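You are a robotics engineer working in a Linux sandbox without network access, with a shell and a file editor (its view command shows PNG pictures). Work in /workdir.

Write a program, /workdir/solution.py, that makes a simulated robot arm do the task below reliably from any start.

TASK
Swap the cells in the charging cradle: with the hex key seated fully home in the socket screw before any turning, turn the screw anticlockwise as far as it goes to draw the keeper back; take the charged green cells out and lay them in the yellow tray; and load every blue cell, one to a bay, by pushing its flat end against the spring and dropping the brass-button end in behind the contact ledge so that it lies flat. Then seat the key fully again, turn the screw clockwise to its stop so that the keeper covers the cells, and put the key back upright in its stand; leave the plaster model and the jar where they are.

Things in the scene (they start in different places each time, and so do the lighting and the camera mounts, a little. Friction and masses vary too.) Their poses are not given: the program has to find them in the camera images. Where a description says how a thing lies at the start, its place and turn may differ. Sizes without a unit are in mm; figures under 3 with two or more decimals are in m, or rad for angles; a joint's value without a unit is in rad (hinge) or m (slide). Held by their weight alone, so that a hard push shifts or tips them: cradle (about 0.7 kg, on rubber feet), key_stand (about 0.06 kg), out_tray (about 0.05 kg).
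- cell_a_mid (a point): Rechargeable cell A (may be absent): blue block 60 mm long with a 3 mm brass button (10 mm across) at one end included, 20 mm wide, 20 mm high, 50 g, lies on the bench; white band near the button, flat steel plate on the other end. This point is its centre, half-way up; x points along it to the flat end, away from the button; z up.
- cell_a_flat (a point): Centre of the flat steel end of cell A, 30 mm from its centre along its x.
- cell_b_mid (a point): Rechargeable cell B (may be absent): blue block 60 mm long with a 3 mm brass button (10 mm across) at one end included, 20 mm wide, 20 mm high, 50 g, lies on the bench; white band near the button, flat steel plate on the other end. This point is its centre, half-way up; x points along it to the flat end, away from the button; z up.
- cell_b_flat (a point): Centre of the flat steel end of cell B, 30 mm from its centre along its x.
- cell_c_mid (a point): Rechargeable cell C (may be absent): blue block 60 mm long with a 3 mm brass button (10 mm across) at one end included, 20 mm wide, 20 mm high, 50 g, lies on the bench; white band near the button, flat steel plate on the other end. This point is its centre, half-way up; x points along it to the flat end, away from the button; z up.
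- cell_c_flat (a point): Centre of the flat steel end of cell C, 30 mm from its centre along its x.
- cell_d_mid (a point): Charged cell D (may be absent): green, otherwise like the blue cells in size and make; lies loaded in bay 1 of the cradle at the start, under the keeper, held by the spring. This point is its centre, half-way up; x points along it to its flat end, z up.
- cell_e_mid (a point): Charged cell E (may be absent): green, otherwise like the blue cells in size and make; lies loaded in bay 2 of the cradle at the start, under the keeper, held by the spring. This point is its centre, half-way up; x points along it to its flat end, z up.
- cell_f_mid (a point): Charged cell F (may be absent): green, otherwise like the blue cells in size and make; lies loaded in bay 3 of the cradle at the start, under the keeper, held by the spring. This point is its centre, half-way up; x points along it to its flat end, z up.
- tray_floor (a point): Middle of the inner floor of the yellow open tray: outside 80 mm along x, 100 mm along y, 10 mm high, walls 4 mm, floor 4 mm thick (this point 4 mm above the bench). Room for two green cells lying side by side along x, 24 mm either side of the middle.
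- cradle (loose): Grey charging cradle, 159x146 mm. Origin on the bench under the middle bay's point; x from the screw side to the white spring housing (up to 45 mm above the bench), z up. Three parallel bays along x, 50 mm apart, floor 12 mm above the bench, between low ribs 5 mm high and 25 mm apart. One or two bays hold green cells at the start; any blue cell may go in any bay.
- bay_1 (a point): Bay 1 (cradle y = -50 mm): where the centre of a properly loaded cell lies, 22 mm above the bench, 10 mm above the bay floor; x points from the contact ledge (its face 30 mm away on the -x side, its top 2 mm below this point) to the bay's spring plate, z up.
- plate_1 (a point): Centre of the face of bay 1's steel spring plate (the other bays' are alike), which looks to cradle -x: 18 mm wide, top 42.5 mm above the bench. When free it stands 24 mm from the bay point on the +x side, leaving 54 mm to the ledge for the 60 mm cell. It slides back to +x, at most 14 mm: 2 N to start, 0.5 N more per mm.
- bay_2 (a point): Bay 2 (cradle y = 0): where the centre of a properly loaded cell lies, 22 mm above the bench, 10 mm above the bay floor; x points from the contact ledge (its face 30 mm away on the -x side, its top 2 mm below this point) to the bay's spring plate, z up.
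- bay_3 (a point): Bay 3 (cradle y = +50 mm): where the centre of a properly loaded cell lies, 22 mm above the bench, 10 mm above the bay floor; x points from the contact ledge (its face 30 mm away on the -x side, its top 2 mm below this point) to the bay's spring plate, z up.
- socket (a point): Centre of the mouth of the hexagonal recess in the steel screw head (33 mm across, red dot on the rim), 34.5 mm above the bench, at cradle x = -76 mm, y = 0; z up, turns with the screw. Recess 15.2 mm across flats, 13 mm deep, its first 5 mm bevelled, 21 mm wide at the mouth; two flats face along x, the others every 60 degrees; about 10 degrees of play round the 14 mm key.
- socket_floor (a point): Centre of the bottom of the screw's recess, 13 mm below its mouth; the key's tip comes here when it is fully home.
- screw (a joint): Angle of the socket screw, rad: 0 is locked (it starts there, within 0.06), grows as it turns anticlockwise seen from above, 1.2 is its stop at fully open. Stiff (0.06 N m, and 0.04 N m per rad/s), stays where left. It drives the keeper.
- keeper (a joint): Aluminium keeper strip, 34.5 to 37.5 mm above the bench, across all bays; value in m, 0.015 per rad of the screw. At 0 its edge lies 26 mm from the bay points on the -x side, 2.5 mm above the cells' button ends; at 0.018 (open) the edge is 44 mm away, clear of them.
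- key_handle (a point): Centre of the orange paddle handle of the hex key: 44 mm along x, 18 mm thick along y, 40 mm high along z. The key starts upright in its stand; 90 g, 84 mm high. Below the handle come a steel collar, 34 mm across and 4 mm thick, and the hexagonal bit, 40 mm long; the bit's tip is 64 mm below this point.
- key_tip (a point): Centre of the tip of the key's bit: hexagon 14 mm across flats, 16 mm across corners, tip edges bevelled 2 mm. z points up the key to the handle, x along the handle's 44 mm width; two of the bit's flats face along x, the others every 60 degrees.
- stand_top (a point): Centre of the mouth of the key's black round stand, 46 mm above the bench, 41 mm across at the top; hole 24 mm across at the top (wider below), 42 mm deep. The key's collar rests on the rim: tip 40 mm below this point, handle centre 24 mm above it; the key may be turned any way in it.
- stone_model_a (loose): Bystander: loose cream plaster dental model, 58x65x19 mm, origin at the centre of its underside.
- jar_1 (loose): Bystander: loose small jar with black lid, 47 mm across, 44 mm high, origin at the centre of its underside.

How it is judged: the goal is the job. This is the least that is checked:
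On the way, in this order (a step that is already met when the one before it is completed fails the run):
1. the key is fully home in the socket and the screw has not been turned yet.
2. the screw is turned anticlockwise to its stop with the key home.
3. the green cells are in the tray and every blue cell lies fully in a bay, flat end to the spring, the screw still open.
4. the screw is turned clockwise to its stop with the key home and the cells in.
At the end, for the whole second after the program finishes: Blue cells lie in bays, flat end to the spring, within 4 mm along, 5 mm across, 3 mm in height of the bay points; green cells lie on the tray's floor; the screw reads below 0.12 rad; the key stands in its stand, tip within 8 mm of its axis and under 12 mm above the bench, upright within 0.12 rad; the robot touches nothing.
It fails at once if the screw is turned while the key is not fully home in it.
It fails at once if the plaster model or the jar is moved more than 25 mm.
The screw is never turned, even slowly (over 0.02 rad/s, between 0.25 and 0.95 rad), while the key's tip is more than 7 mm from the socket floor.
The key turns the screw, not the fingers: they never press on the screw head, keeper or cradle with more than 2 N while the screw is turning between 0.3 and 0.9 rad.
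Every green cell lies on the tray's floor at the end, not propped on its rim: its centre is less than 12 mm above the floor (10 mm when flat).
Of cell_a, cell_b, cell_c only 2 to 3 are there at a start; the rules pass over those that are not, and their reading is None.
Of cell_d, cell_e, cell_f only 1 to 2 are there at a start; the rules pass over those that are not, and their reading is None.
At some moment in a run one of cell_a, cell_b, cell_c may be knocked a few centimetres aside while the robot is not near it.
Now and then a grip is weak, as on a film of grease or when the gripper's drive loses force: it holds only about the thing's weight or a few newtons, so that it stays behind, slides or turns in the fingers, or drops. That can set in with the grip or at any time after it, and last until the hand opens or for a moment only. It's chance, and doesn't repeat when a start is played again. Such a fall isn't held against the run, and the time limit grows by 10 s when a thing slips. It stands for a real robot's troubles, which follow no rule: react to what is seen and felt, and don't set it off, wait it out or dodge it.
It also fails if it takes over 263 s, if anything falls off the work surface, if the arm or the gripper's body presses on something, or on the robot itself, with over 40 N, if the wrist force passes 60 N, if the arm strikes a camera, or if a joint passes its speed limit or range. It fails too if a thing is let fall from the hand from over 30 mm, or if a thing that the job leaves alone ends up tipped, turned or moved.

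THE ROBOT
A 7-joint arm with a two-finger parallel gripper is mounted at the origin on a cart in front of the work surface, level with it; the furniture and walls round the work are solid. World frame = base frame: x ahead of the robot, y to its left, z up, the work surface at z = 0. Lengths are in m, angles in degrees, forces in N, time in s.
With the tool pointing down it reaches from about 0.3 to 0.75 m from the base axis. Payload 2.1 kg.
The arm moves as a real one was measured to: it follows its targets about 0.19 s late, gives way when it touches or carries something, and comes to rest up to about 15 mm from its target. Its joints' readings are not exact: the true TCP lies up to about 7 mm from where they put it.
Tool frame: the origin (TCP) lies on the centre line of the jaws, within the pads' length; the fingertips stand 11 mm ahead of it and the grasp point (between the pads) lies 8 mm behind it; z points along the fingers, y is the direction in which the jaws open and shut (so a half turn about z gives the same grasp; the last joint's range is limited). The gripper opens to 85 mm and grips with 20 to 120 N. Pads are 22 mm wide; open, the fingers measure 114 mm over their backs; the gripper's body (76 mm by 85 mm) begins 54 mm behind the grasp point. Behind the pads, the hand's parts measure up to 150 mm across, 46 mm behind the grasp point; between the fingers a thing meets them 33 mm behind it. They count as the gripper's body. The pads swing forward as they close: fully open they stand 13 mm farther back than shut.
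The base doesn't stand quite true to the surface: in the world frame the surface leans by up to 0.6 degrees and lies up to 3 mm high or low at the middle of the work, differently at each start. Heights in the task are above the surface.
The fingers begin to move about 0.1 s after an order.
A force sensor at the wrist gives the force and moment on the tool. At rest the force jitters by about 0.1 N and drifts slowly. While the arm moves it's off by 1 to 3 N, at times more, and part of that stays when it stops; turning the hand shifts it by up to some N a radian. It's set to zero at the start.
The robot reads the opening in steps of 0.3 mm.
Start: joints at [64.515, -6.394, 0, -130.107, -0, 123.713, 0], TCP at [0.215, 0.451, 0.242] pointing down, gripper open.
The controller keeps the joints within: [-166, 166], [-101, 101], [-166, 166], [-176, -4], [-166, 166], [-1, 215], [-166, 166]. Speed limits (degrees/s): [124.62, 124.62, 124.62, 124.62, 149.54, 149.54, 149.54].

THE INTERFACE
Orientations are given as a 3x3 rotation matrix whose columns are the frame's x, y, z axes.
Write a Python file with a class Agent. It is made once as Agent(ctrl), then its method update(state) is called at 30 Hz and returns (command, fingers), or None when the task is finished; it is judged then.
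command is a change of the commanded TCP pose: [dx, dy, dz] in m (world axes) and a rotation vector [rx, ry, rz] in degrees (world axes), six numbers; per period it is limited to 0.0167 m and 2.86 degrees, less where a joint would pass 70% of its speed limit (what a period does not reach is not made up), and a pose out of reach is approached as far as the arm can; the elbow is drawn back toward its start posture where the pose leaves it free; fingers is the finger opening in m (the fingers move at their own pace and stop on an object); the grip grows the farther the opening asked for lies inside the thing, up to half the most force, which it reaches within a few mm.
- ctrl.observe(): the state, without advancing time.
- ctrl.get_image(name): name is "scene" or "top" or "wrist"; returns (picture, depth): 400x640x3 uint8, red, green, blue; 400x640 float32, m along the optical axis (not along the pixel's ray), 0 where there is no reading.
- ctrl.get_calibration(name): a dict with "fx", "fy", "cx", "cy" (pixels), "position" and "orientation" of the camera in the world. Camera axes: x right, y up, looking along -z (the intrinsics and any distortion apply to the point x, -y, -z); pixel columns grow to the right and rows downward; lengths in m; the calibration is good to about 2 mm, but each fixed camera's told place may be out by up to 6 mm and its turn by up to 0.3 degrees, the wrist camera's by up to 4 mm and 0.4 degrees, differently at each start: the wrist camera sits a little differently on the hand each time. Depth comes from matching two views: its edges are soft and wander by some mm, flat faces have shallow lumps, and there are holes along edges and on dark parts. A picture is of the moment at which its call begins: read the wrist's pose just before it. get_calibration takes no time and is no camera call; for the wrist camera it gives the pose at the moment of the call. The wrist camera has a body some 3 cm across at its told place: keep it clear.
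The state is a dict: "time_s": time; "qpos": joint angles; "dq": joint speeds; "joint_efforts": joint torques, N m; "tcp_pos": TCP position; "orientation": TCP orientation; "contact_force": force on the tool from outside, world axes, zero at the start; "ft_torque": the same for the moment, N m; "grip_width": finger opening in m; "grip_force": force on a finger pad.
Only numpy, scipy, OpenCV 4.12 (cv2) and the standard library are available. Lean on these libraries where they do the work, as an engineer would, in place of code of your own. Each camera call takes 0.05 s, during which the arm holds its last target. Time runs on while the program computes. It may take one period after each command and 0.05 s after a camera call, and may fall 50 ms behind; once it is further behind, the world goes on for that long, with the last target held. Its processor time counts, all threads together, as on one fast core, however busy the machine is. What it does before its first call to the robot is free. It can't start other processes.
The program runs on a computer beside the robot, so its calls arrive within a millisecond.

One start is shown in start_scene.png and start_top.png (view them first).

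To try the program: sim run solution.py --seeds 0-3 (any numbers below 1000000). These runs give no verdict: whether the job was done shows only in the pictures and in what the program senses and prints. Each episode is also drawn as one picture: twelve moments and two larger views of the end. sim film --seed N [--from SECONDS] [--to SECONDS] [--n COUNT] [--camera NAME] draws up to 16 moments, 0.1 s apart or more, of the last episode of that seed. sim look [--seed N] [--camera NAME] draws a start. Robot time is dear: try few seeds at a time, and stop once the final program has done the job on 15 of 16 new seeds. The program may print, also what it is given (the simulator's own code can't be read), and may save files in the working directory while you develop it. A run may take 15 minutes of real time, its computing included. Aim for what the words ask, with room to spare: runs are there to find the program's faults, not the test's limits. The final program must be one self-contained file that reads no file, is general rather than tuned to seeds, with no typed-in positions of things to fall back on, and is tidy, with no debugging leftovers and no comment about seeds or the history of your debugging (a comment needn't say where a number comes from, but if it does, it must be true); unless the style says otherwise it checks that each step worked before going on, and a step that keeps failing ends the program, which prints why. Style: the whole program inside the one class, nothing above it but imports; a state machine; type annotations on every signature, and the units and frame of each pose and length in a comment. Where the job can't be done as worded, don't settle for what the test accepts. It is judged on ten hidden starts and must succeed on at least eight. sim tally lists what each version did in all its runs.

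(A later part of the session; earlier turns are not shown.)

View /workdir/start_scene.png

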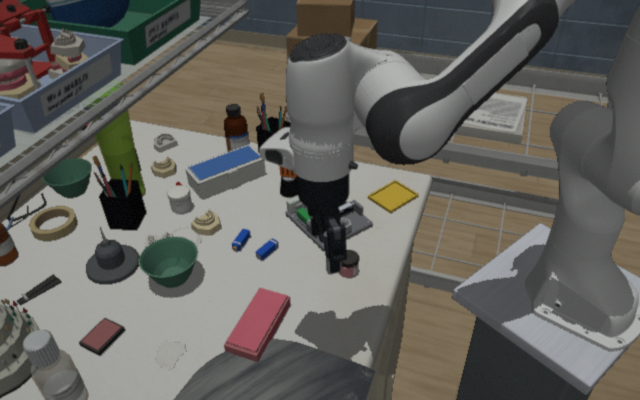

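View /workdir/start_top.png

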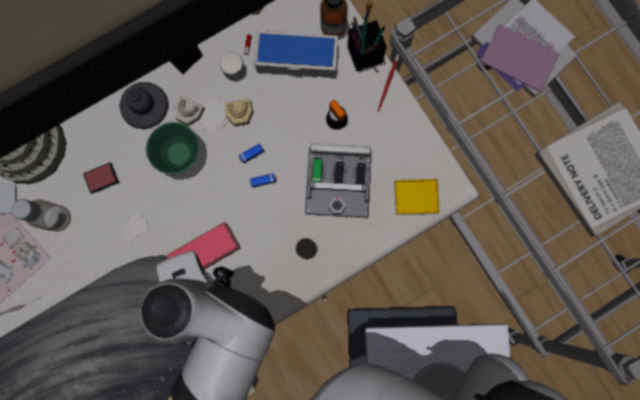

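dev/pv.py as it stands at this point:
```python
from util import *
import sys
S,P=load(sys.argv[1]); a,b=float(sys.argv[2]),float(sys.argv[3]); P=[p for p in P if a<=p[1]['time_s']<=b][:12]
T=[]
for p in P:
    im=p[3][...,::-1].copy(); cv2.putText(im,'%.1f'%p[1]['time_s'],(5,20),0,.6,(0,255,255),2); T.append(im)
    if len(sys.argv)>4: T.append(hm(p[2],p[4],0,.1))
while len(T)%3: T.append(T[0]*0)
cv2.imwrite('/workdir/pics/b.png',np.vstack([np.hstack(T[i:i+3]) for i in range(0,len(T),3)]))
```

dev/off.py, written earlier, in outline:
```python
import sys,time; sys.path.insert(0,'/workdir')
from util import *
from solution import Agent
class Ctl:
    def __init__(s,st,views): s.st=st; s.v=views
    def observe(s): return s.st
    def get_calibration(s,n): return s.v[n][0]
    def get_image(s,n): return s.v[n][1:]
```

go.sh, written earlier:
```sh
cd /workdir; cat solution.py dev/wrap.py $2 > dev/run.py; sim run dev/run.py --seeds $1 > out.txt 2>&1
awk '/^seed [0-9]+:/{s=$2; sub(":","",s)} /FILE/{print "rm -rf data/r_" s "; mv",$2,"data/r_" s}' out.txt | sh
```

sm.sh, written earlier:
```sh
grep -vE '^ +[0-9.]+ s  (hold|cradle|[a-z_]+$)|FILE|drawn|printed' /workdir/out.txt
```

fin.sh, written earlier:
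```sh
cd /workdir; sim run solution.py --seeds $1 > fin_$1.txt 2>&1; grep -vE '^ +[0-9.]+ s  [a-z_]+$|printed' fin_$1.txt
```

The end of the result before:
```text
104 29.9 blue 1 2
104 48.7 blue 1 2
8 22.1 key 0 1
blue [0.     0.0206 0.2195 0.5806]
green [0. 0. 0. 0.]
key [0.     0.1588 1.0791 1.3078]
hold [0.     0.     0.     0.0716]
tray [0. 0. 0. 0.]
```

```bash
cd /workdir/dev && cat > inj3.py <<'E'

import random as _r
_B2=Agent
class Agent(_B2):
    _other=None; _done=False
    def _seek_cell(s,colour,spot):
        cell,view=yield from super()._seek_cell(colour,spot)
        o=[c for c in s._find_cells(view,'blue') if s._gap(c[:3,3],cell[:3,3])>.02 and not s._over_cradle(c[:3,3])]
        if s._done is False and colour=='blue' and o and min(s._gap(c[:3,3],cell[:3,3]) for c in o)<.066: s._done=True; s._say('NATURALLY CLOSE')
        s._other=min(o,key=lambda c:s._gap(c[:3,3],cell[:3,3])) if o else None; s._from=cell
        return cell,view
    def _state_load_bay(s):
        if s._done or s._other is None: return (yield from super()._state_load_bay())
        s._done=True; opts=[]; x=_r.choice([0,.012,.018]); k=_r.choice([0,.5])
        for sg in(1,-1):
            p=s._other@s._pose((x,sg*(.0105+.01*math.sin(k)),0),-sg*(math.pi/2-k))@s._pose((-.0285,0,0))
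            if abs(s._wrist_turn(p))<2.6: opts.append(p)
        p=min(opts,key=lambda p:s._gap(p[:3,3],s._from[:3,3])); s._say('INJECT TOUCH x %.3f k %.1f'%(x,k))
        yield from s._set_down(p)
        return 'choose_cell'
E
cd ..; sh dev/go.sh 104,0,16,11 dev/inj3.py; sh dev/sm.sh
```

```text
seed 104: ran (143.34 s, 1.54 s of it while the program computed)
  peaks (forces smoothed over 0.04 s; joint_speed as a share of its limit): {'wrist_N': 10.3, 'joint_speed': 0.48}
      22.4 s  the screw stands at 1.19 rad
      67.9 s  INJECT TOUCH x 0.018 k 0.5
      81.0 s  WEAK True 39.2 w 19.0
      81.7 s  WEAK False 29.0 w 19.3
      82.9 s  pick_cell failed: the grip is weak
     134.4 s  the screw stands at 0.03 rad
     141.9 s  finished: 2 green in the tray, 2 blue in the bays, keeper shut, key in its stand
seed 0: ran (140.03 s, 0.63 s of it while the program computed)
  peaks (forces smoothed over 0.04 s; joint_speed as a share of its limit): {'wrist_N': 23.2, 'joint_speed': 0.53}
      23.1 s  the screw stands at 1.16 rad
      58.7 s  INJECT TOUCH x 0.018 k 0.0
      65.7 s  load_bay failed: the arm does not reach its goal
      65.9 s  recover failed: the hand met an obstacle
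     130.3 s  the screw stands at 0.01 rad
     138.7 s  finished: 1 green in the tray, 3 blue in the bays, keeper shut, key in its stand
seed 16: ran (143.17 s, 0.97 s of it while the program computed)
  peaks (forces smoothed over 0.04 s; joint_speed as a share of its limit): {'wrist_N': 9.65, 'joint_speed': 0.54}
      22.3 s  the screw stands at 1.23 rad
      53.4 s  INJECT TOUCH x 0.012 k 0.0
     134.3 s  the screw stands at 0.02 rad
     141.8 s  finished: 1 green in the tray, 3 blue in the bays, keeper shut, key in its stand
seed 11: ran (150.96 s, 0.94 s of it while the program computed)
  peaks (forces smoothed over 0.04 s; joint_speed as a share of its limit): {'wrist_N': 22.16, 'joint_speed': 0.47}
      23.2 s  the screw stands at 1.21 rad
      56.8 s  INJECT TOUCH x 0.012 k 0.5
     141.8 s  the screw stands at 0.03 rad
     149.5 s  finished: 1 green in the tray, 3 blue in the bays, keeper shut, key in its stand
4 run
```

```bash
cd /workdir; sim tally | tail -3; awk '/^seed 0: /,/^seed 11: /' out.txt | awk '$1>50 && $1<100' | head -24; cd dev; python3 pv.py 0 55 80; cp ../pics/b.png ../pics/c.png; python3 - <<'E'
from off import *
for seed in(0,11):
    S,P=load(seed); F=np.array([s[0]['contact_force'] for s in S]); t=np.array([s[0]['time_s'] for s in S]); i=np.linalg.norm(F,axis=1).argmax(); print(seed,t[i],F[i],S[i][0]['tcp_pos'])
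T=[]
for seed,t0 in((104,73),(16,59),(11,62)):
    S,P=load(seed); T.append([p for p in P if p[1]['time_s']>t0 and p[0]=='wrist' and not p[5]['carried']][1][3][...,::-1])
b=cv2.imread('/workdir/pics/c.png'); cv2.imwrite('/workdir/pics/b.png',np.vstack([b[:1200],np.hstack(T)]))
E
awk '/^seed 11: /,/^seed 16: /' ../out.txt | head -40
```

View /workdir/pics/b.png

```text
version 13, dev/run.py: 1 runs, on seeds 104; peak wrist force 7 N, highest fall 0 mm, largest shift of a thing to be left alone 0 mm
version 14, dev/run.py: 4 runs, on seeds 0,11,16,104; peak wrist force 23 N, highest fall 3 mm, largest shift of a thing to be left alone 0 mm
The program as it stands hasn't run.
      58.7 s  load_bay
      58.7 s  INJECT TOUCH x 0.018 k 0.0
      65.7 s  load_bay failed: the arm does not reach its goal
      65.7 s  recover
      65.9 s  recover failed: the hand met an obstacle
      65.9 s  recover
      66.8 s  load_bay
      74.9 s  choose_cell
      75.3 s  pick_cell
      83.5 s  load_bay
      94.7 s  choose_cell
      95.2 s  pick_cell
      53.4 s  load_bay
      53.4 s  INJECT TOUCH x 0.012 k 0.0
      60.9 s  choose_cell
      63.0 s  pick_cell
      68.9 s  load_bay
      75.9 s  choose_cell
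      76.3 s  pick_cell
      82.6 s  load_bay
      89.8 s  choose_cell
      90.3 s  pick_cell
      97.8 s  pick_cell
0 65.7167 [-7.7876 -8.6633 20.2299] [0.4158 0.4444 0.0441]
11 45.2667 [-9.4777  0.2672 23.6881] [0.4506 0.0067 0.0227]
seed 11: ran (150.96 s, 0.94 s of it while the program computed)
  peaks (forces smoothed over 0.04 s; joint_speed as a share of its limit): {'wrist_N': 22.16, 'joint_speed': 0.47}
  printed:
    FILE /workdir/data/tmp_1799231602390510
       0.0 s  survey
       3.5 s  fetch_key
       9.2 s  lift_key
      10.8 s  inspect_screw
      12.6 s  seat_key
      15.3 s  turn_screw
      20.0 s  lift_key
      21.3 s  inspect_screw
      23.2 s  the screw stands at 1.21 rad
      23.2 s  stow_key
      31.2 s  choose_cell
      35.4 s  pick_cell
      41.3 s  lay_in_tray
      47.7 s  choose_cell
      49.4 s  pick_cell
      56.8 s  load_bay
      56.8 s  INJECT TOUCH x 0.012 k 0.5
      65.0 s  choose_cell
      67.3 s  pick_cell
      73.5 s  load_bay
      81.2 s  choose_cell
      81.6 s  pick_cell
      88.9 s  pick_cell
      97.0 s  load_bay
     108.1 s  choose_cell
     108.5 s  pick_cell
     115.2 s  load_bay
     122.5 s  choose_cell
     123.0 s  fetch_key
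     127.6 s  lift_key
     129.2 s  inspect_screw
     130.9 s  seat_key
     133.8 s  turn_screw
     138.7 s  lift_key
     139.9 s  inspect_screw
     141.8 s  the screw stands at 0.03 rad
```

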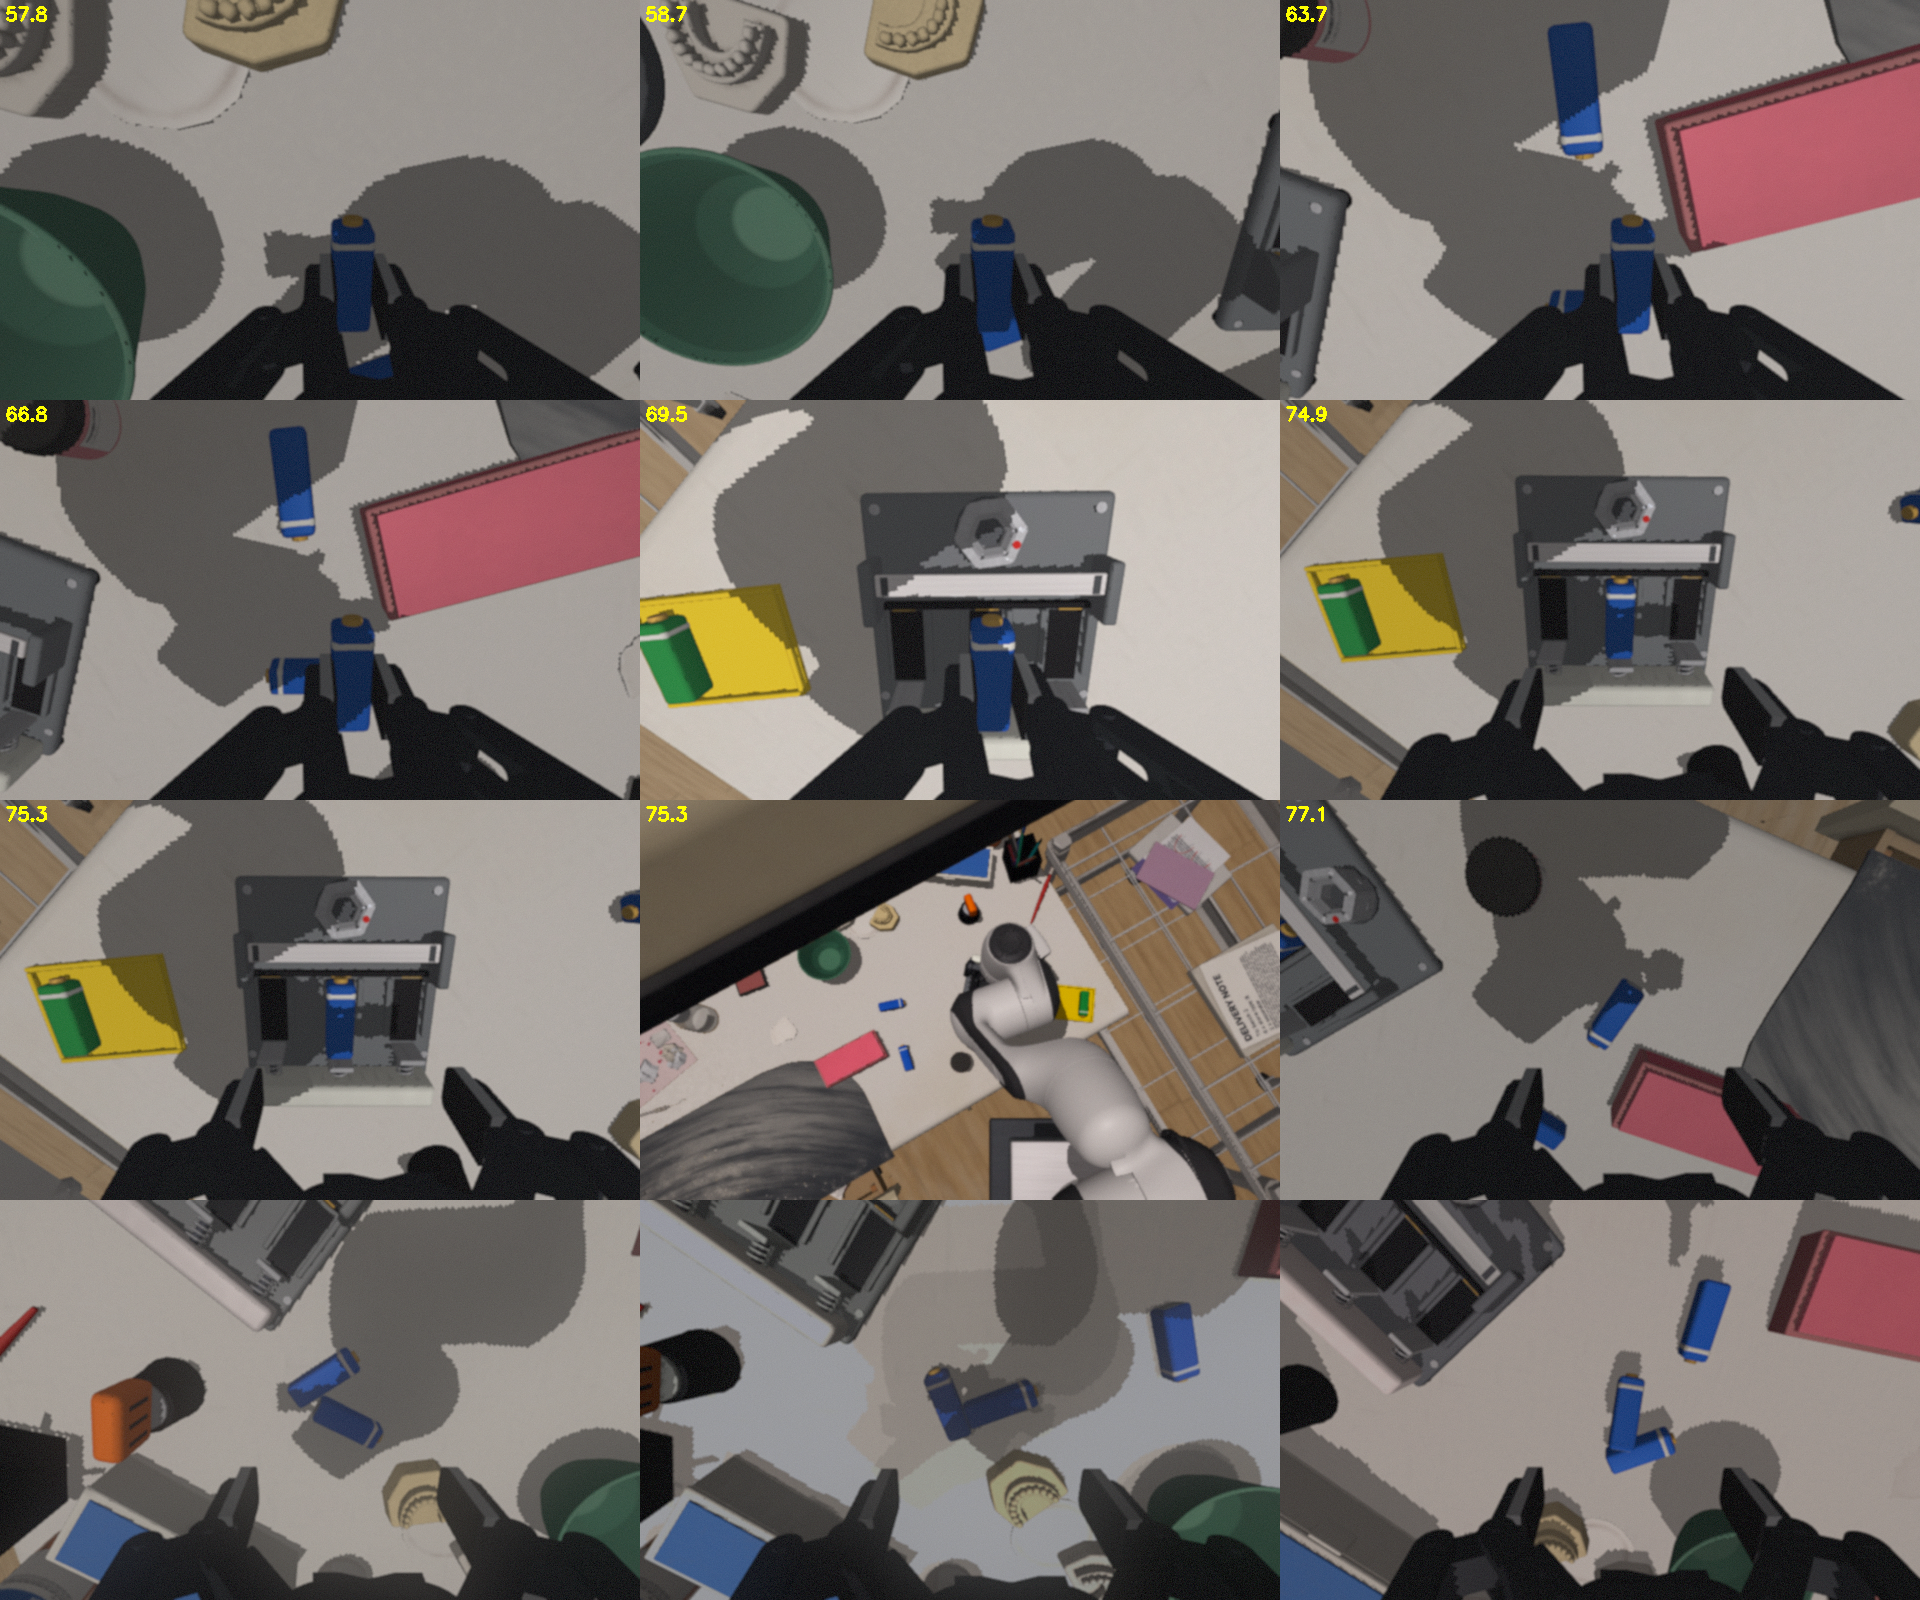

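```bash
cd /workdir/dev; python3 - <<'E'
from off import *
np.set_printoptions(precision=1,suppress=True,linewidth=150)
S,P=load(11)
for s in S:
    st=s[0]
    if 43.6<st['time_s']<46.4: print(round(st['time_s'],2),np.array(st['tcp_pos'])*1e3,s[1][:3,3]*1e3,s[2][2,3].round(4),np.array(st['contact_force']),round(st['grip_width']*1e3,1),s[3],s[4]*1)
for p in P:
    if 38<p[1]['time_s']<48: print(p[1]['time_s'],pp(p[5]['held']),pp(p[5]['tray']),pp(p[5]['bench']))
E
```

```text
43.62 [449.1   5.5  49.7] [450.2   7.   44.9] 0.045 [-1.2 -0.1 -1. ] 18.4 0.01 [0 0 0]
43.65 [449.    5.6  48.2] [450.2   7.   44.9] 0.0452 [-1.  -0.2 -1. ] 18.4 0.01 [0 0 0]
43.68 [449.1   5.7  47. ] [450.2   7.   44.9] 0.0454 [-1.1 -0.2 -0.8] 18.4 0.01 [0 0 0]
43.72 [449.2   5.8  46.1] [450.2   7.   44.9] 0.0456 [-1.1 -0.1 -0.7] 18.4 0.01 [0 0 0]
43.75 [449.3   5.8  45.5] [450.2   7.   44.9] 0.0457 [-1.2  0.1 -0.7] 18.4 0.01 [0 0 0]
43.78 [449.5   5.9  45.2] [450.2   7.   44.9] 0.046 [-1.   0.2 -0.9] 18.4 0.01 [0 0 0]
43.82 [449.7   6.   45.1] [450.2   7.   44.8] 0.0453 [-1.   0.5 -0.3] 18.4 0.01 [0 0 0]
43.9 [450.5   6.   45.2] [450.2   7.   44.5] 0.0423 [-0.9  0.2 -0.3] 18.4 0.01 [0 0 0]
43.93 [450.7   6.   45.4] [450.2   7.   43.7] 0.0401 [-0.7  0.2 -0.2] 18.4 0.01 [0 0 0]
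43.97 [450.8   6.   45.4] [450.2   7.   42.5] 0.0379 [-0.6  0.3 -0.4] 18.4 0.01 [0 0 0]
44.0 [450.8   6.   45.4] [450.2   7.   40.8] 0.0358 [-1.   0.3 -0.4] 18.4 0.01 [0 0 0]
44.03 [450.8   6.1  45.3] [450.3   7.   38.8] 0.0339 [-1.   0.2 -0.3] 18.4 0.01 [0 0 0]
44.07 [450.9   6.1  45.1] [450.3   7.   36.9] 0.0325 [-0.7  0.3 -0.1] 18.4 0.01 [0 0 0]
44.1 [451.2   6.2  44.6] [450.3   7.   35.2] 0.0317 [-0.4  0.3  0. ] 18.4 0.01 [0 0 0]
44.13 [451.4   6.4  43.8] [450.3   7.   34. ] 0.0315 [-0.4  0.4 -0.4] 18.4 0.01 [0 0 0]
44.17 [451.5   6.5  42.7] [450.3   7.   33.2] 0.0317 [-0.6  0.2  0.1] 18.4 0.01 [0 0 0]
44.2 [451.5   6.6  41.4] [450.3   7.   32.9] 0.032 [-0.5  0.4 -0.1] 18.4 0.01 [0 0 0]
44.23 [451.1   6.6  39.9] [450.3   7.   32.8] 0.0321 [-0.5  0.2 -0. ] 18.4 0.01 [0 0 0]
44.27 [450.7   6.5  38.3] [450.3   7.   32.8] 0.0318 [-0.7  0.7 -0.2] 18.4 0.01 [0 0 0]
44.3 [450.2   6.4  36.9] [450.3   7.   32.8] 0.0314 [-0.8  0.  -0. ] 18.4 0.01 [0 0 0]
44.33 [449.7   6.3  35.6] [450.3   7.   32.8] 0.0313 [-1.2  0.2 -0.1] 18.4 0.01 [0 0 0]
44.37 [449.2   6.2  34.5] [450.3   7.   32.8] 0.0312 [-1.   0.3 -0.8] 18.4 0.01 [0 0 0]
44.4 [449.    6.2  33.8] [450.3   7.   32.8] 0.0313 [-1.   0.3 -0.5] 18.4 0.01 [0 0 0]
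44.43 [449.    6.2  33.2] [450.3   7.   32.8] 0.0317 [-1.   0.1 -0.4] 18.4 0.01 [0 0 0]
44.47 [449.3   6.2  32.9] [450.3   7.   32.8] 0.0329 [-0.9  0.3 -0.5] 18.4 0.01 [0 0 0]
44.5 [449.8   6.3  32.7] [450.3   7.   32.8] 0.0343 [-1.   0.1 -0.6] 18.4 0.01 [0 0 0]
44.53 [450.2   6.4  32.6] [450.3   7.   32.8] 0.0354 [-0.6  0.3 -0.5] 18.4 0.01 [0 0 0]
44.57 [450.5   6.5  32.6] [450.3   7.   32.8] 0.0358 [-0.9  0.2 -0.3] 18.4 0.01 [0 0 0]
44.6 [450.6   6.5  32.5] [450.4   7.   32.1] 0.0272 [-1.   0.4  0.1] 18.4 0.01 [0 0 0]
44.63 [450.6   6.6  32.5] [450.4   7.   31.5] 0.0275 [-1.1  0.3 -0.4] 18.4 0.01 [0 0 0]
44.67 [450.5   6.6  32.5] [450.4   6.9  30.8] 0.0274 [-0.7  0.3 -0.4] 18.4 0.01 [0 0 0]
44.7 [450.5   6.6  32.5] [450.4   6.9  30.1] 0.0266 [-1.   0.2 -0.3] 18.4 0.01 [0 0 0]
44.73 [450.7   6.6  32.4] [450.4   6.9  29.5] 0.0259 [-0.5  0.3 -0.2] 18.4 0.01 [0 0 0]
44.77 [450.9   6.6  32.1] [450.4   6.9  28.8] 0.0253 [-0.3  0.4 -0.2] 18.4 0.01 [0 0 0]
44.8 [451.1   6.6  31.8] [450.4   6.9  28.1] 0.0247 [-0.6  0.2  0.1] 18.4 0.01 [0 0 0]
44.83 [451.1   6.6  31.2] [450.4   6.9  27.5] 0.0241 [-0.7  0.2  0.1] 18.4 0.01 [0 0 0]
44.87 [451.    6.6  30.6] [450.5   6.9  26.8] 0.0236 [-0.6  0.  -0.2] 18.4 0.01 [0 0 0]
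44.9 [450.8   6.6  29.9] [450.5   6.9  26.1] 0.023 [-0.6  0.  -0.5] 18.4 0.01 [0 0 0]
44.93 [450.6   6.6  29.2] [450.5   6.9  25.5] 0.0224 [-0.6  0.  -0.5] 18.4 0.01 [0 0 0]
44.97 [450.3   6.5  28.5] [450.5   6.9  24.8] 0.0217 [-0.6  0.2 -0.3] 18.4 0.01 [0 0 0]
45.0 [450.2   6.5  27.8] [450.5   6.9  24.1] 0.021 [-0.8  0.  -0.5] 18.4 0.01 [0 0 0]
45.03 [450.2   6.5  27.1] [450.5   6.9  23.5] 0.0202 [-0.7  0.2 -0.2] 18.4 0.01 [0 0 0]
45.07 [450.2   6.6  26.4] [450.5   6.9  22.8] 0.0195 [-0.6  0.4 -0.3] 18.4 0.01 [0 0 0]
45.1 [450.2   6.6  25.8] [450.6   6.9  22.1] 0.0188 [-0.5  0.3 -0.2] 18.4 0.01 [0 0 0]
45.13 [450.3   6.6  25.2] [450.6   6.9  21.5] 0.0181 [-0.6  0.4 -0.1] 18.4 0.01 [0 0 0]
45.17 [450.3   6.7  24.5] [450.6   6.9  20.8] 0.0173 [-0.8  0.4 -0.4] 18.4 0.01 [0 0 0]
45.2 [450.4   6.7  23.9] [450.6   6.9  20.1] 0.0166 [-0.9  0.1 -0.5] 18.4 0.01 [0 0 0]
45.23 [450.5   6.7  23.2] [450.6   6.9  19.5] 0.0159 [-0.7  0.3 -0.6] 18.4 0.01 [0 0 0]
45.27 [450.6   6.7  22.7] [450.6   6.7  22.7] 0.0256 [-9.5  0.3 23.7] 18.4 0.01 [0 0 0]
45.3 [450.9   6.7  22.8] [450.6   6.7  22.7] 0.0245 [-1.8  0.1  2.4] 18.4 0.01 [0 0 0]
45.33 [451.    6.7  22.8] [450.6   6.7  22.7] 0.0246 [-3.   0.   4.8] 18.4 0.01 [0 0 0]
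45.37 [451.    6.7  22.8] [450.6   6.7  22.7] 0.0242 [-2.7  0.6  4.9] 18.4 0.01 [0 0 0]
45.4 [451.    6.7  22.8] [450.6   6.7  22.7] 0.0238 [-1.9  0.4  2.8] 18.4 0.01 [0 0 0]
45.43 [451.    6.7  22.8] [450.6   6.7  22.7] 0.0237 [-1.9  0.4  2.8] 18.4 0.01 [0 0 0]
45.47 [451.    6.7  22.8] [450.6   6.7  22.7] 0.0237 [-1.8  0.4  2.9] 18.4 0.01 [0 0 0]
45.5 [451.    6.7  22.8] [450.6   6.7  22.7] 0.0236 [-1.8  0.4  2.7] 18.4 0.01 [0 0 0]
45.53 [451.    6.7  22.8] [450.6   6.7  22.7] 0.0236 [-1.9  0.5  2.9] 18.4 0.03 [0 0 0]
45.57 [451.    6.7  22.8] [450.6   6.7  22.7] 0.0235 [-1.8  0.4  2.8] 18.4 0.03 [0 0 0]
45.6 [451.    6.7  22.8] [450.6   6.7  22.7] 0.0235 [-1.9  0.4  2.9] 18.4 0.03 [0 0 0]
45.63 [451.    6.7  22.8] [450.6   6.7  22.7] 0.0235 [-1.8  0.4  2.6] 18.4 0.03 [0 0 0]
45.67 [451.    6.7  22.8] [450.6   6.7  22.7] 0.0235 [-1.1  0.3 -0.3] 21.7 0.03 [0 0 0]
45.7 [451.    6.7  22.8] [450.6   6.7  22.7] 0.0235 [-0.5  0.2  0.4] 26.6 0.03 [0 0 0]
45.73 [451.    6.6  22.8] [450.6   6.7  22.7] 0.0235 [-1.1  0.  -0.1] 29.7 0.03 [0 0 0]
45.77 [451.    6.6  22.8] [450.6   6.7  22.7] 0.0235 [-0.7  0.2  0.2] 30.0 0.03 [0 0 0]
45.8 [451.    6.5  22.8] [450.6   6.7  22.7] 0.0235 [-1.1  0.1 -0.2] 30.0 0.03 [0 0 0]
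45.83 [451.    6.5  22.8] [450.6   6.7  22.7] 0.0234 [-0.7  0.2  0.1] 30.0 0.03 [0 0 0]
45.87 [451.    6.4  22.8] [451.    6.4  22.8] 0.0242 [-0.7  0.2 -0.3] 30.0 0.03 [0 0 0]
45.9 [451.    6.4  22.8] [451.    6.4  23. ] 0.0269 [-0.7  0.2  0.2] 30.0 0.03 [0 0 0]
45.93 [451.    6.4  22.8] [451.    6.4  23.6] 0.0296 [-0.8  0.3 -0.2] 30.0 0.03 [0 0 0]
45.97 [451.    6.4  22.8] [451.    6.4  24.6] 0.0319 [-0.7  0.5 -0.1] 30.0 0.03 [0 0 0]
46.0 [451.1   6.3  22.8] [450.9   6.4  26.3] 0.0347 [-0.6  0.4 -0.2] 30.0 0.03 [0 0 0]
46.03 [451.1   6.3  22.8] [450.9   6.4  28.6] 0.0382 [-0.7  0.3 -0.1] 30.0 0.03 [0 0 0]
46.07 [451.2   6.3  22.9] [450.8   6.4  31.6] 0.0422 [-0.5  0.3 -0.1] 30.0 0.03 [0 0 0]
46.1 [451.3   6.3  23.1] [450.7   6.4  35. ] 0.0461 [-0.4  0.4 -0. ] 30.0 0.03 [0 0 0]
46.13 [451.4   6.3  23.6] [450.7   6.4  38.8] 0.0497 [-0.5  0.1 -0.2] 30.0 0.03 [0 0 0]
46.17 [451.4   6.3  24.3] [450.6   6.4  42.8] 0.0531 [-0.2  0.3 -0.6] 30.0 0.03 [0 0 0]
46.2 [451.4   6.4  25.6] [450.5   6.4  46.7] 0.0565 [-0.1  0.3 -0.6] 30.0 0.03 [0 0 0]
46.23 [451.3   6.5  27.3] [450.4   6.4  50.5] 0.0596 [-0.8 -0.  -0.7] 30.0 0.03 [0 0 0]
46.27 [451.3   6.6  29.6] [450.4   6.5  54. ] 0.0622 [-0.5  0.1 -0.4] 30.0 0.03 [0 0 0]
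46.3 [451.3   6.7  32.3] [450.3   6.5  56.9] 0.0636 [-0.7 -0.1 -0.2] 30.0 0.03 [0 0 0]
46.33 [451.5   6.9  35.4] [450.3   6.5  59.3] 0.0645 [-0.7  0.1  0. ] 30.0 0.03 [0 0 0]
46.37 [451.8   7.   38.9] [450.2   6.5  60.9] 0.0645 [-0.9  0.4  0.1] 30.0 0.03 [0 0 0]
38.8833 [-0.1  0.   9. ] yaw 0.0 tilt 180.0 [448.   29.7  -0.3] yaw 4.2 tilt 1.1 [  0.   0. -12.] yaw -0.0 tilt 1.2
41.3 [-1.1  0.   9.1] yaw 0.0 tilt 180.0 [448.   29.7  -0.3] yaw 4.2 tilt 1.1 [  0.    0.  -12.2] yaw -0.0 tilt 1.2
43.8167 [-1.3  0.   9.1] yaw 0.0 tilt 180.0 [448.   29.7  -0.3] yaw 4.2 tilt 1.1 [  0.    0.  -11.2] yaw 0.0 tilt 1.3
47.7333 [-1.3  0.   9. ] yaw 0.0 tilt 180.0 [448.   29.7  -0.3] yaw 4.2 tilt 1.1 [ 0.   0.  -9.3] yaw 0.0 tilt 1.1
```

```bash
cd /workdir; python3 -m pyflakes solution.py; awk 'length>110' solution.py; md5sum solution.py; sh dev/fin.sh 200-203; sh dev/fin.sh 204-207
```

```text
833718e49f5d22d6156b4b96247bc82e  solution.py
seed 200: ran (120.88 s, 0.53 s of it while the program computed)
  peaks (forces smoothed over 0.04 s; joint_speed as a share of its limit): {'wrist_N': 11.73, 'joint_speed': 0.46}
      12.4 s  the held thing has moved in the fingers
      16.5 s  seat_key failed: the grip is weak
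      21.9 s  the held thing has moved in the fingers
      23.5 s  seat_key failed: the grip is weak
      36.5 s  the screw stands at 1.18 rad
     112.0 s  the screw stands at 0.00 rad
     119.5 s  finished: 1 green in the tray, 2 blue in the bays, keeper shut, key in its stand
seed 201: ran (148.57 s, 0.92 s of it while the program computed)
  peaks (forces smoothed over 0.04 s; joint_speed as a share of its limit): {'wrist_N': 9.71, 'joint_speed': 0.45}
      22.2 s  the screw stands at 1.19 rad
     139.9 s  the screw stands at 0.03 rad
     147.1 s  finished: 2 green in the tray, 3 blue in the bays, keeper shut, key in its stand
seed 202: ran (145.58 s, 0.7 s of it while the program computed)
  peaks (forces smoothed over 0.04 s; joint_speed as a share of its limit): {'wrist_N': 12.42, 'joint_speed': 0.58}
      23.8 s  the screw stands at 1.20 rad
      77.2 s  the held thing has moved in the fingers
      79.8 s  load_bay failed: the grip is too weak for the spring
      89.4 s  load_bay failed: the grip is too weak for the spring
     137.0 s  the screw stands at 0.02 rad
     144.2 s  finished: 2 green in the tray, 2 blue in the bays, keeper shut, key in its stand
seed 203: ran (137.16 s, 0.89 s of it while the program computed)
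  peaks (forces smoothed over 0.04 s; joint_speed as a share of its limit): {'wrist_N': 10.33, 'joint_speed': 0.55}
      22.7 s  the screw stands at 1.21 rad
      91.0 s  the held thing has moved in the fingers
      96.3 s  load_bay failed: the grip is too weak for the spring
     128.2 s  the screw stands at 0.01 rad
     135.8 s  finished: 2 green in the tray, 2 blue in the bays, keeper shut, key in its stand
seed 200 drawn, picture: /workdir/pics/film_65_200.png
seed 201 drawn, picture: /workdir/pics/film_65_201.png
seed 202 drawn, picture: /workdir/pics/film_65_202.png
seed 203 drawn, picture: /workdir/pics/film_65_203.png
4 run
seed 204: ran (155.02 s, 0.77 s of it while the program computed)
  peaks (forces smoothed over 0.04 s; joint_speed as a share of its limit): {'wrist_N': 9.53, 'joint_speed': 0.46}
      23.8 s  the screw stands at 1.17 rad
     131.8 s  the held thing has moved in the fingers
     133.4 s  seat_key failed: the grip is weak
     146.1 s  the screw stands at 0.01 rad
     153.6 s  finished: 2 green in the tray, 3 blue in the bays, keeper shut, key in its stand
seed 205: ran (108.09 s, 0.47 s of it while the program computed)
  peaks (forces smoothed over 0.04 s; joint_speed as a share of its limit): {'wrist_N': 10.86, 'joint_speed': 0.45}
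      22.3 s  the screw stands at 1.18 rad
      98.7 s  the screw stands at 0.01 rad
     106.7 s  finished: 1 green in the tray, 2 blue in the bays, keeper shut, key in its stand
seed 206: ran (158.65 s, 0.72 s of it while the program computed)
  peaks (forces smoothed over 0.04 s; joint_speed as a share of its limit): {'wrist_N': 9.02, 'joint_speed': 0.51}
      22.8 s  the screw stands at 1.17 rad
      67.8 s  the held thing has moved in the fingers
      72.6 s  load_bay failed: the grip is too weak for the spring
      90.9 s  the held thing has moved in the fingers
      97.8 s  load_bay failed: the grip is too weak for the spring
     149.2 s  the screw stands at 0.01 rad
     157.2 s  finished: 2 green in the tray, 3 blue in the bays, keeper shut, key in its stand
seed 207: ran (160.17 s, 1.02 s of it while the program computed)
  peaks (forces smoothed over 0.04 s; joint_speed as a share of its limit): {'wrist_N': 9.75, 'joint_speed': 0.51}
      23.3 s  the screw stands at 1.19 rad
      54.7 s  the held thing has moved in the fingers
      56.2 s  pick_cell failed: the grip is weak
     150.6 s  the screw stands at 0.00 rad
     158.8 s  finished: 2 green in the tray, 3 blue in the bays, keeper shut, key in its stand
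seed 204 drawn, picture: /workdir/pics/film_69_204.png
seed 205 drawn, picture: /workdir/pics/film_69_205.png
seed 206 drawn, picture: /workdir/pics/film_69_206.png
seed 207 drawn, picture: /workdir/pics/film_69_207.png
4 run
```

```bash
cd /workdir; sh dev/fin.sh 208-211; sh dev/fin.sh 212-215; sim tally | tail -2
```

```text
seed 208: ran (153.59 s, 0.97 s of it while the program computed)
  peaks (forces smoothed over 0.04 s; joint_speed as a share of its limit): {'wrist_N': 9.06, 'joint_speed': 0.46}
      23.5 s  the screw stands at 1.18 rad
     100.0 s  pick_cell failed: the grip is weak
     145.0 s  the screw stands at 0.03 rad
     152.2 s  finished: 2 green in the tray, 3 blue in the bays, keeper shut, key in its stand
seed 209: ran (153.41 s, 0.46 s of it while the program computed)
  peaks (forces smoothed over 0.04 s; joint_speed as a share of its limit): {'wrist_N': 9.12, 'joint_speed': 0.51}
      24.6 s  the screw stands at 1.17 rad
      41.7 s  the held thing has moved in the fingers
      43.2 s  pick_cell failed: the grip is weak
     124.9 s  lift_key failed: the grip is weak
     144.7 s  the screw stands at 0.02 rad
     152.0 s  finished: 1 green in the tray, 3 blue in the bays, keeper shut, key in its stand
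seed 210: ran (148.31 s, 0.56 s of it while the program computed)
  peaks (forces smoothed over 0.04 s; joint_speed as a share of its limit): {'wrist_N': 10.31, 'joint_speed': 0.52}
      22.1 s  the screw stands at 1.19 rad
      38.7 s  the held thing has moved in the fingers
      40.3 s  pick_cell failed: the grip is weak
     121.0 s  lift_key failed: the grip is weak
     139.4 s  the screw stands at 0.02 rad
     146.9 s  finished: 1 green in the tray, 3 blue in the bays, keeper shut, key in its stand
seed 211: ran (121.34 s, 0.28 s of it while the program computed)
  peaks (forces smoothed over 0.04 s; joint_speed as a share of its limit): {'wrist_N': 9.12, 'joint_speed': 0.45}
      22.0 s  the screw stands at 1.17 rad
     112.9 s  the screw stands at 0.01 rad
     120.0 s  finished: 1 green in the tray, 2 blue in the bays, keeper shut, key in its stand
seed 208 drawn, picture: /workdir/pics/film_73_208.png
seed 209 drawn, picture: /workdir/pics/film_73_209.png
seed 210 drawn, picture: /workdir/pics/film_73_210.png
seed 211 drawn, picture: /workdir/pics/film_73_211.png
4 run
seed 212: ran (116.27 s, 0.51 s of it while the program computed)
  peaks (forces smoothed over 0.04 s; joint_speed as a share of its limit): {'wrist_N': 12.99, 'joint_speed': 0.43}
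      21.9 s  the screw stands at 1.18 rad
     107.4 s  the screw stands at 0.02 rad
     114.9 s  finished: 2 green in the tray, 2 blue in the bays, keeper shut, key in its stand
seed 213: ran (119.74 s, 0.33 s of it while the program computed)
  peaks (forces smoothed over 0.04 s; joint_speed as a share of its limit): {'wrist_N': 11.6, 'joint_speed': 0.53}
      23.1 s  the screw stands at 1.20 rad
     111.2 s  the screw stands at 0.01 rad
     118.4 s  finished: 1 green in the tray, 2 blue in the bays, keeper shut, key in its stand
seed 214: ran (118.93 s, 0.57 s of it while the program computed)
  peaks (forces smoothed over 0.04 s; joint_speed as a share of its limit): {'wrist_N': 9.97, 'joint_speed': 0.44}
      23.3 s  the screw stands at 1.22 rad
     108.8 s  the screw stands at 0.02 rad
     117.6 s  finished: 2 green in the tray, 2 blue in the bays, keeper shut, key in its stand
seed 215: ran (129.83 s, 0.83 s of it while the program computed)
  peaks (forces smoothed over 0.04 s; joint_speed as a share of its limit): {'wrist_N': 9.89, 'joint_speed': 0.53}
      23.1 s  the screw stands at 1.18 rad
      40.4 s  the held thing has moved in the fingers
      41.9 s  pick_cell failed: the grip is weak
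     120.5 s  the screw stands at 0.00 rad
     128.4 s  finished: 2 green in the tray, 2 blue in the bays, keeper shut, key in its stand
seed 212 drawn, picture: /workdir/pics/film_77_212.png
seed 213 drawn, picture: /workdir/pics/film_77_213.png
seed 214 drawn, picture: /workdir/pics/film_77_214.png
seed 215 drawn, picture: /workdir/pics/film_77_215.png
4 run
version 14, dev/run.py: 4 runs, on seeds 0,11,16,104; peak wrist force 23 N, highest fall 3 mm, largest shift of a thing to be left alone 0 mm
version 15, solution.py as it stands: 16 runs, on seeds 200-215; peak wrist force 13 N, highest fall 1 mm, largest shift of a thing to be left alone 0 mm
```

```bash
cd /workdir; python3 - <<'E'
import cv2,glob,numpy as np
for name,seeds in(('a',range(200,208)),('b',range(208,216))):
    R=[]
    for s in seeds:
        im=cv2.imread(glob.glob(f'pics/film_*_{s}.png')[0])
        f=lambda r,c:cv2.resize(im[r*225+65:r*225+185,c*300+70:c*300+220],None,fx=2.1,fy=2.1,interpolation=cv2.INTER_CUBIC)
        t=np.hstack([f(0,0),f(1,0),f(2,3)]); cv2.putText(t,str(s),(5,25),0,.8,(0,0,255),2); R.append(t)
    cv2.imwrite(f'pics/{name}.png',np.vstack([np.hstack(R[i:i+2]) for i in range(0,8,2)]))
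E
cat fin_2*.txt | grep -cE "weak"; cat fin_2*.txt | grep -E "failed" | sed 's/.* s  //' | sort | uniq -c; md5sum solution.py; wc -l solution.py; grep -niE "seed|debug|open\(|todo" solution.py
```

View /workdir/pics/a.png

View /workdir/pics/b.png

```text
15
      2 lift_key failed: the grip is weak
      5 load_bay failed: the grip is too weak for the spring
      5 pick_cell failed: the grip is weak
      3 seat_key failed: the grip is weak
833718e49f5d22d6156b4b96247bc82e  solution.py
1442 solution.py
```

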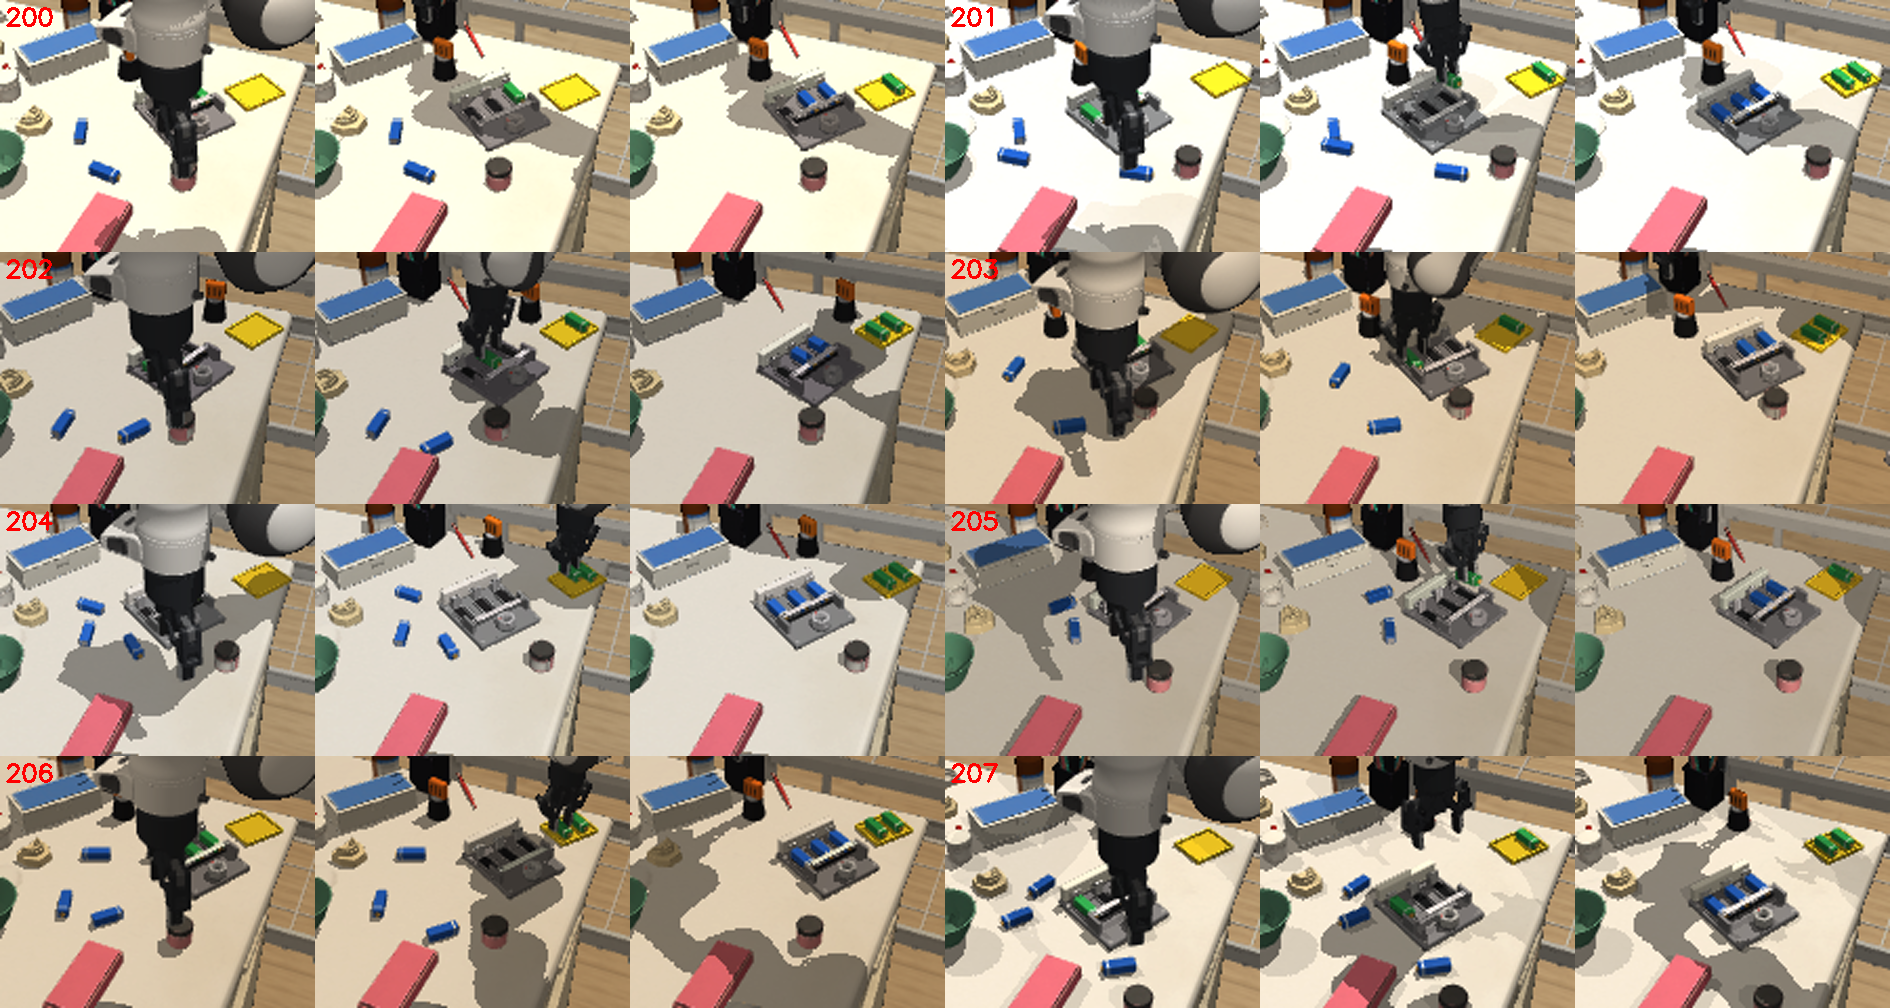

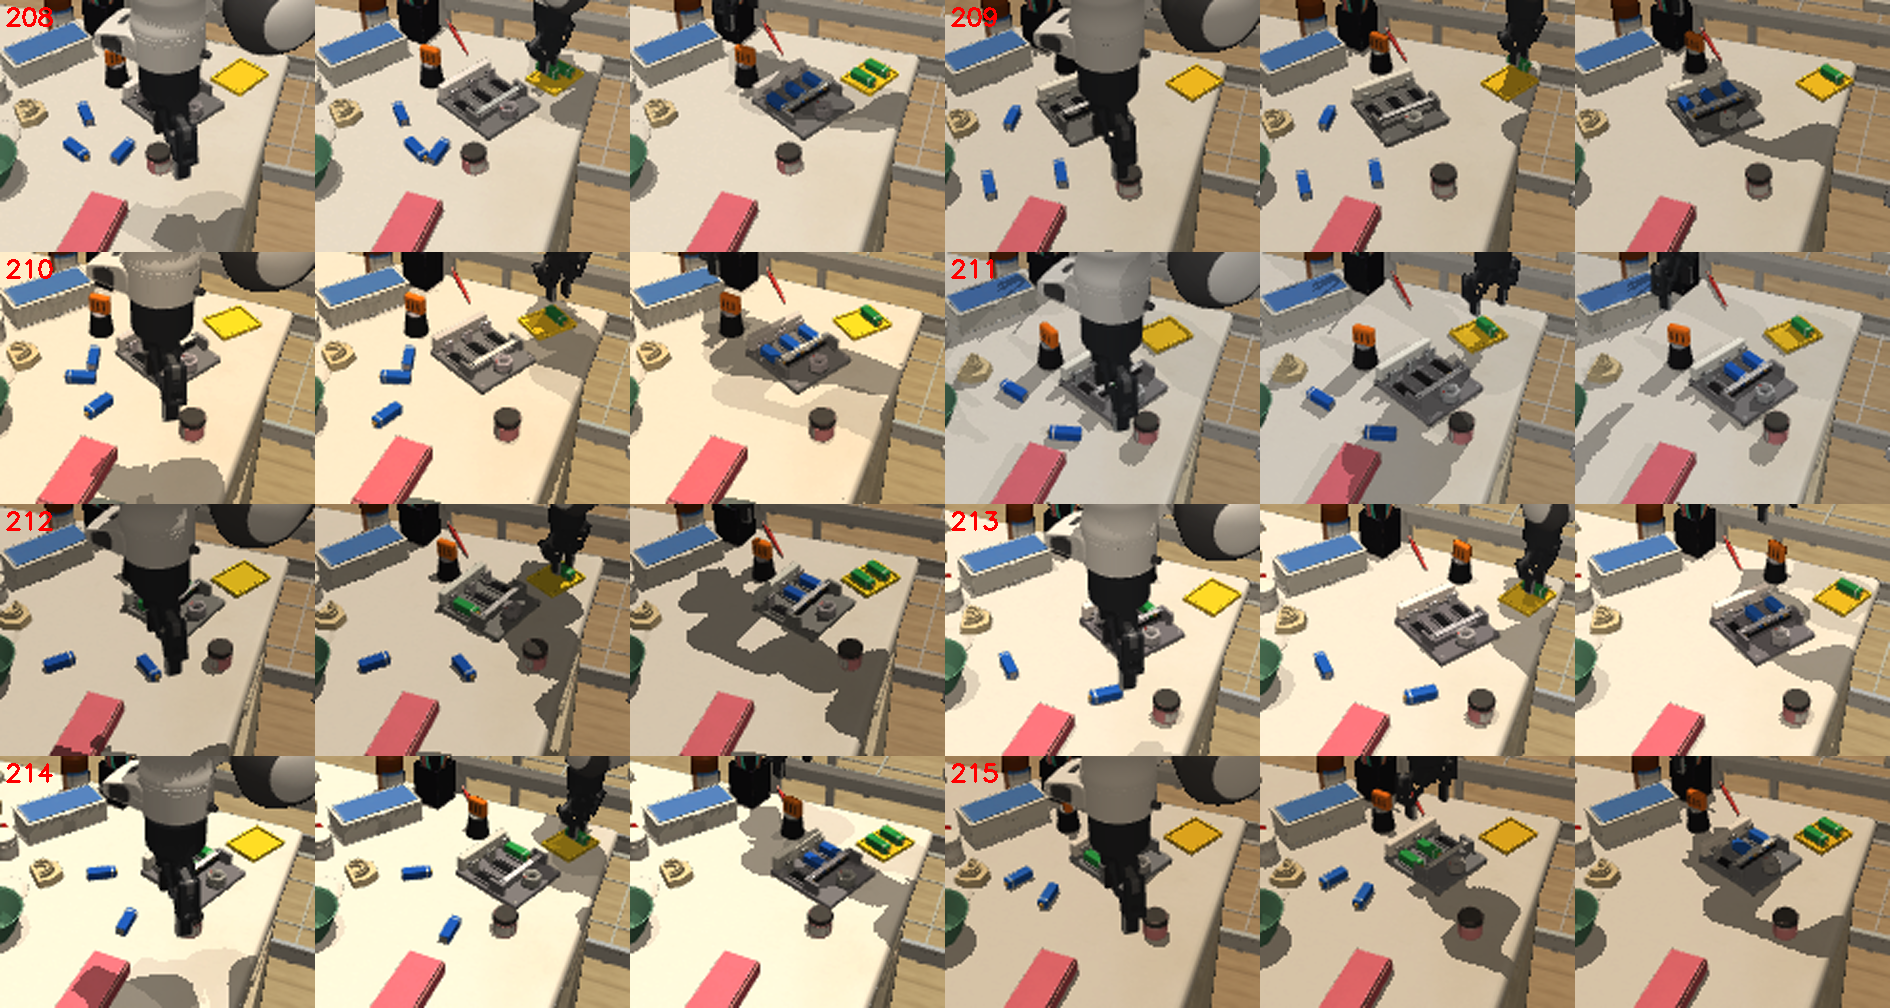

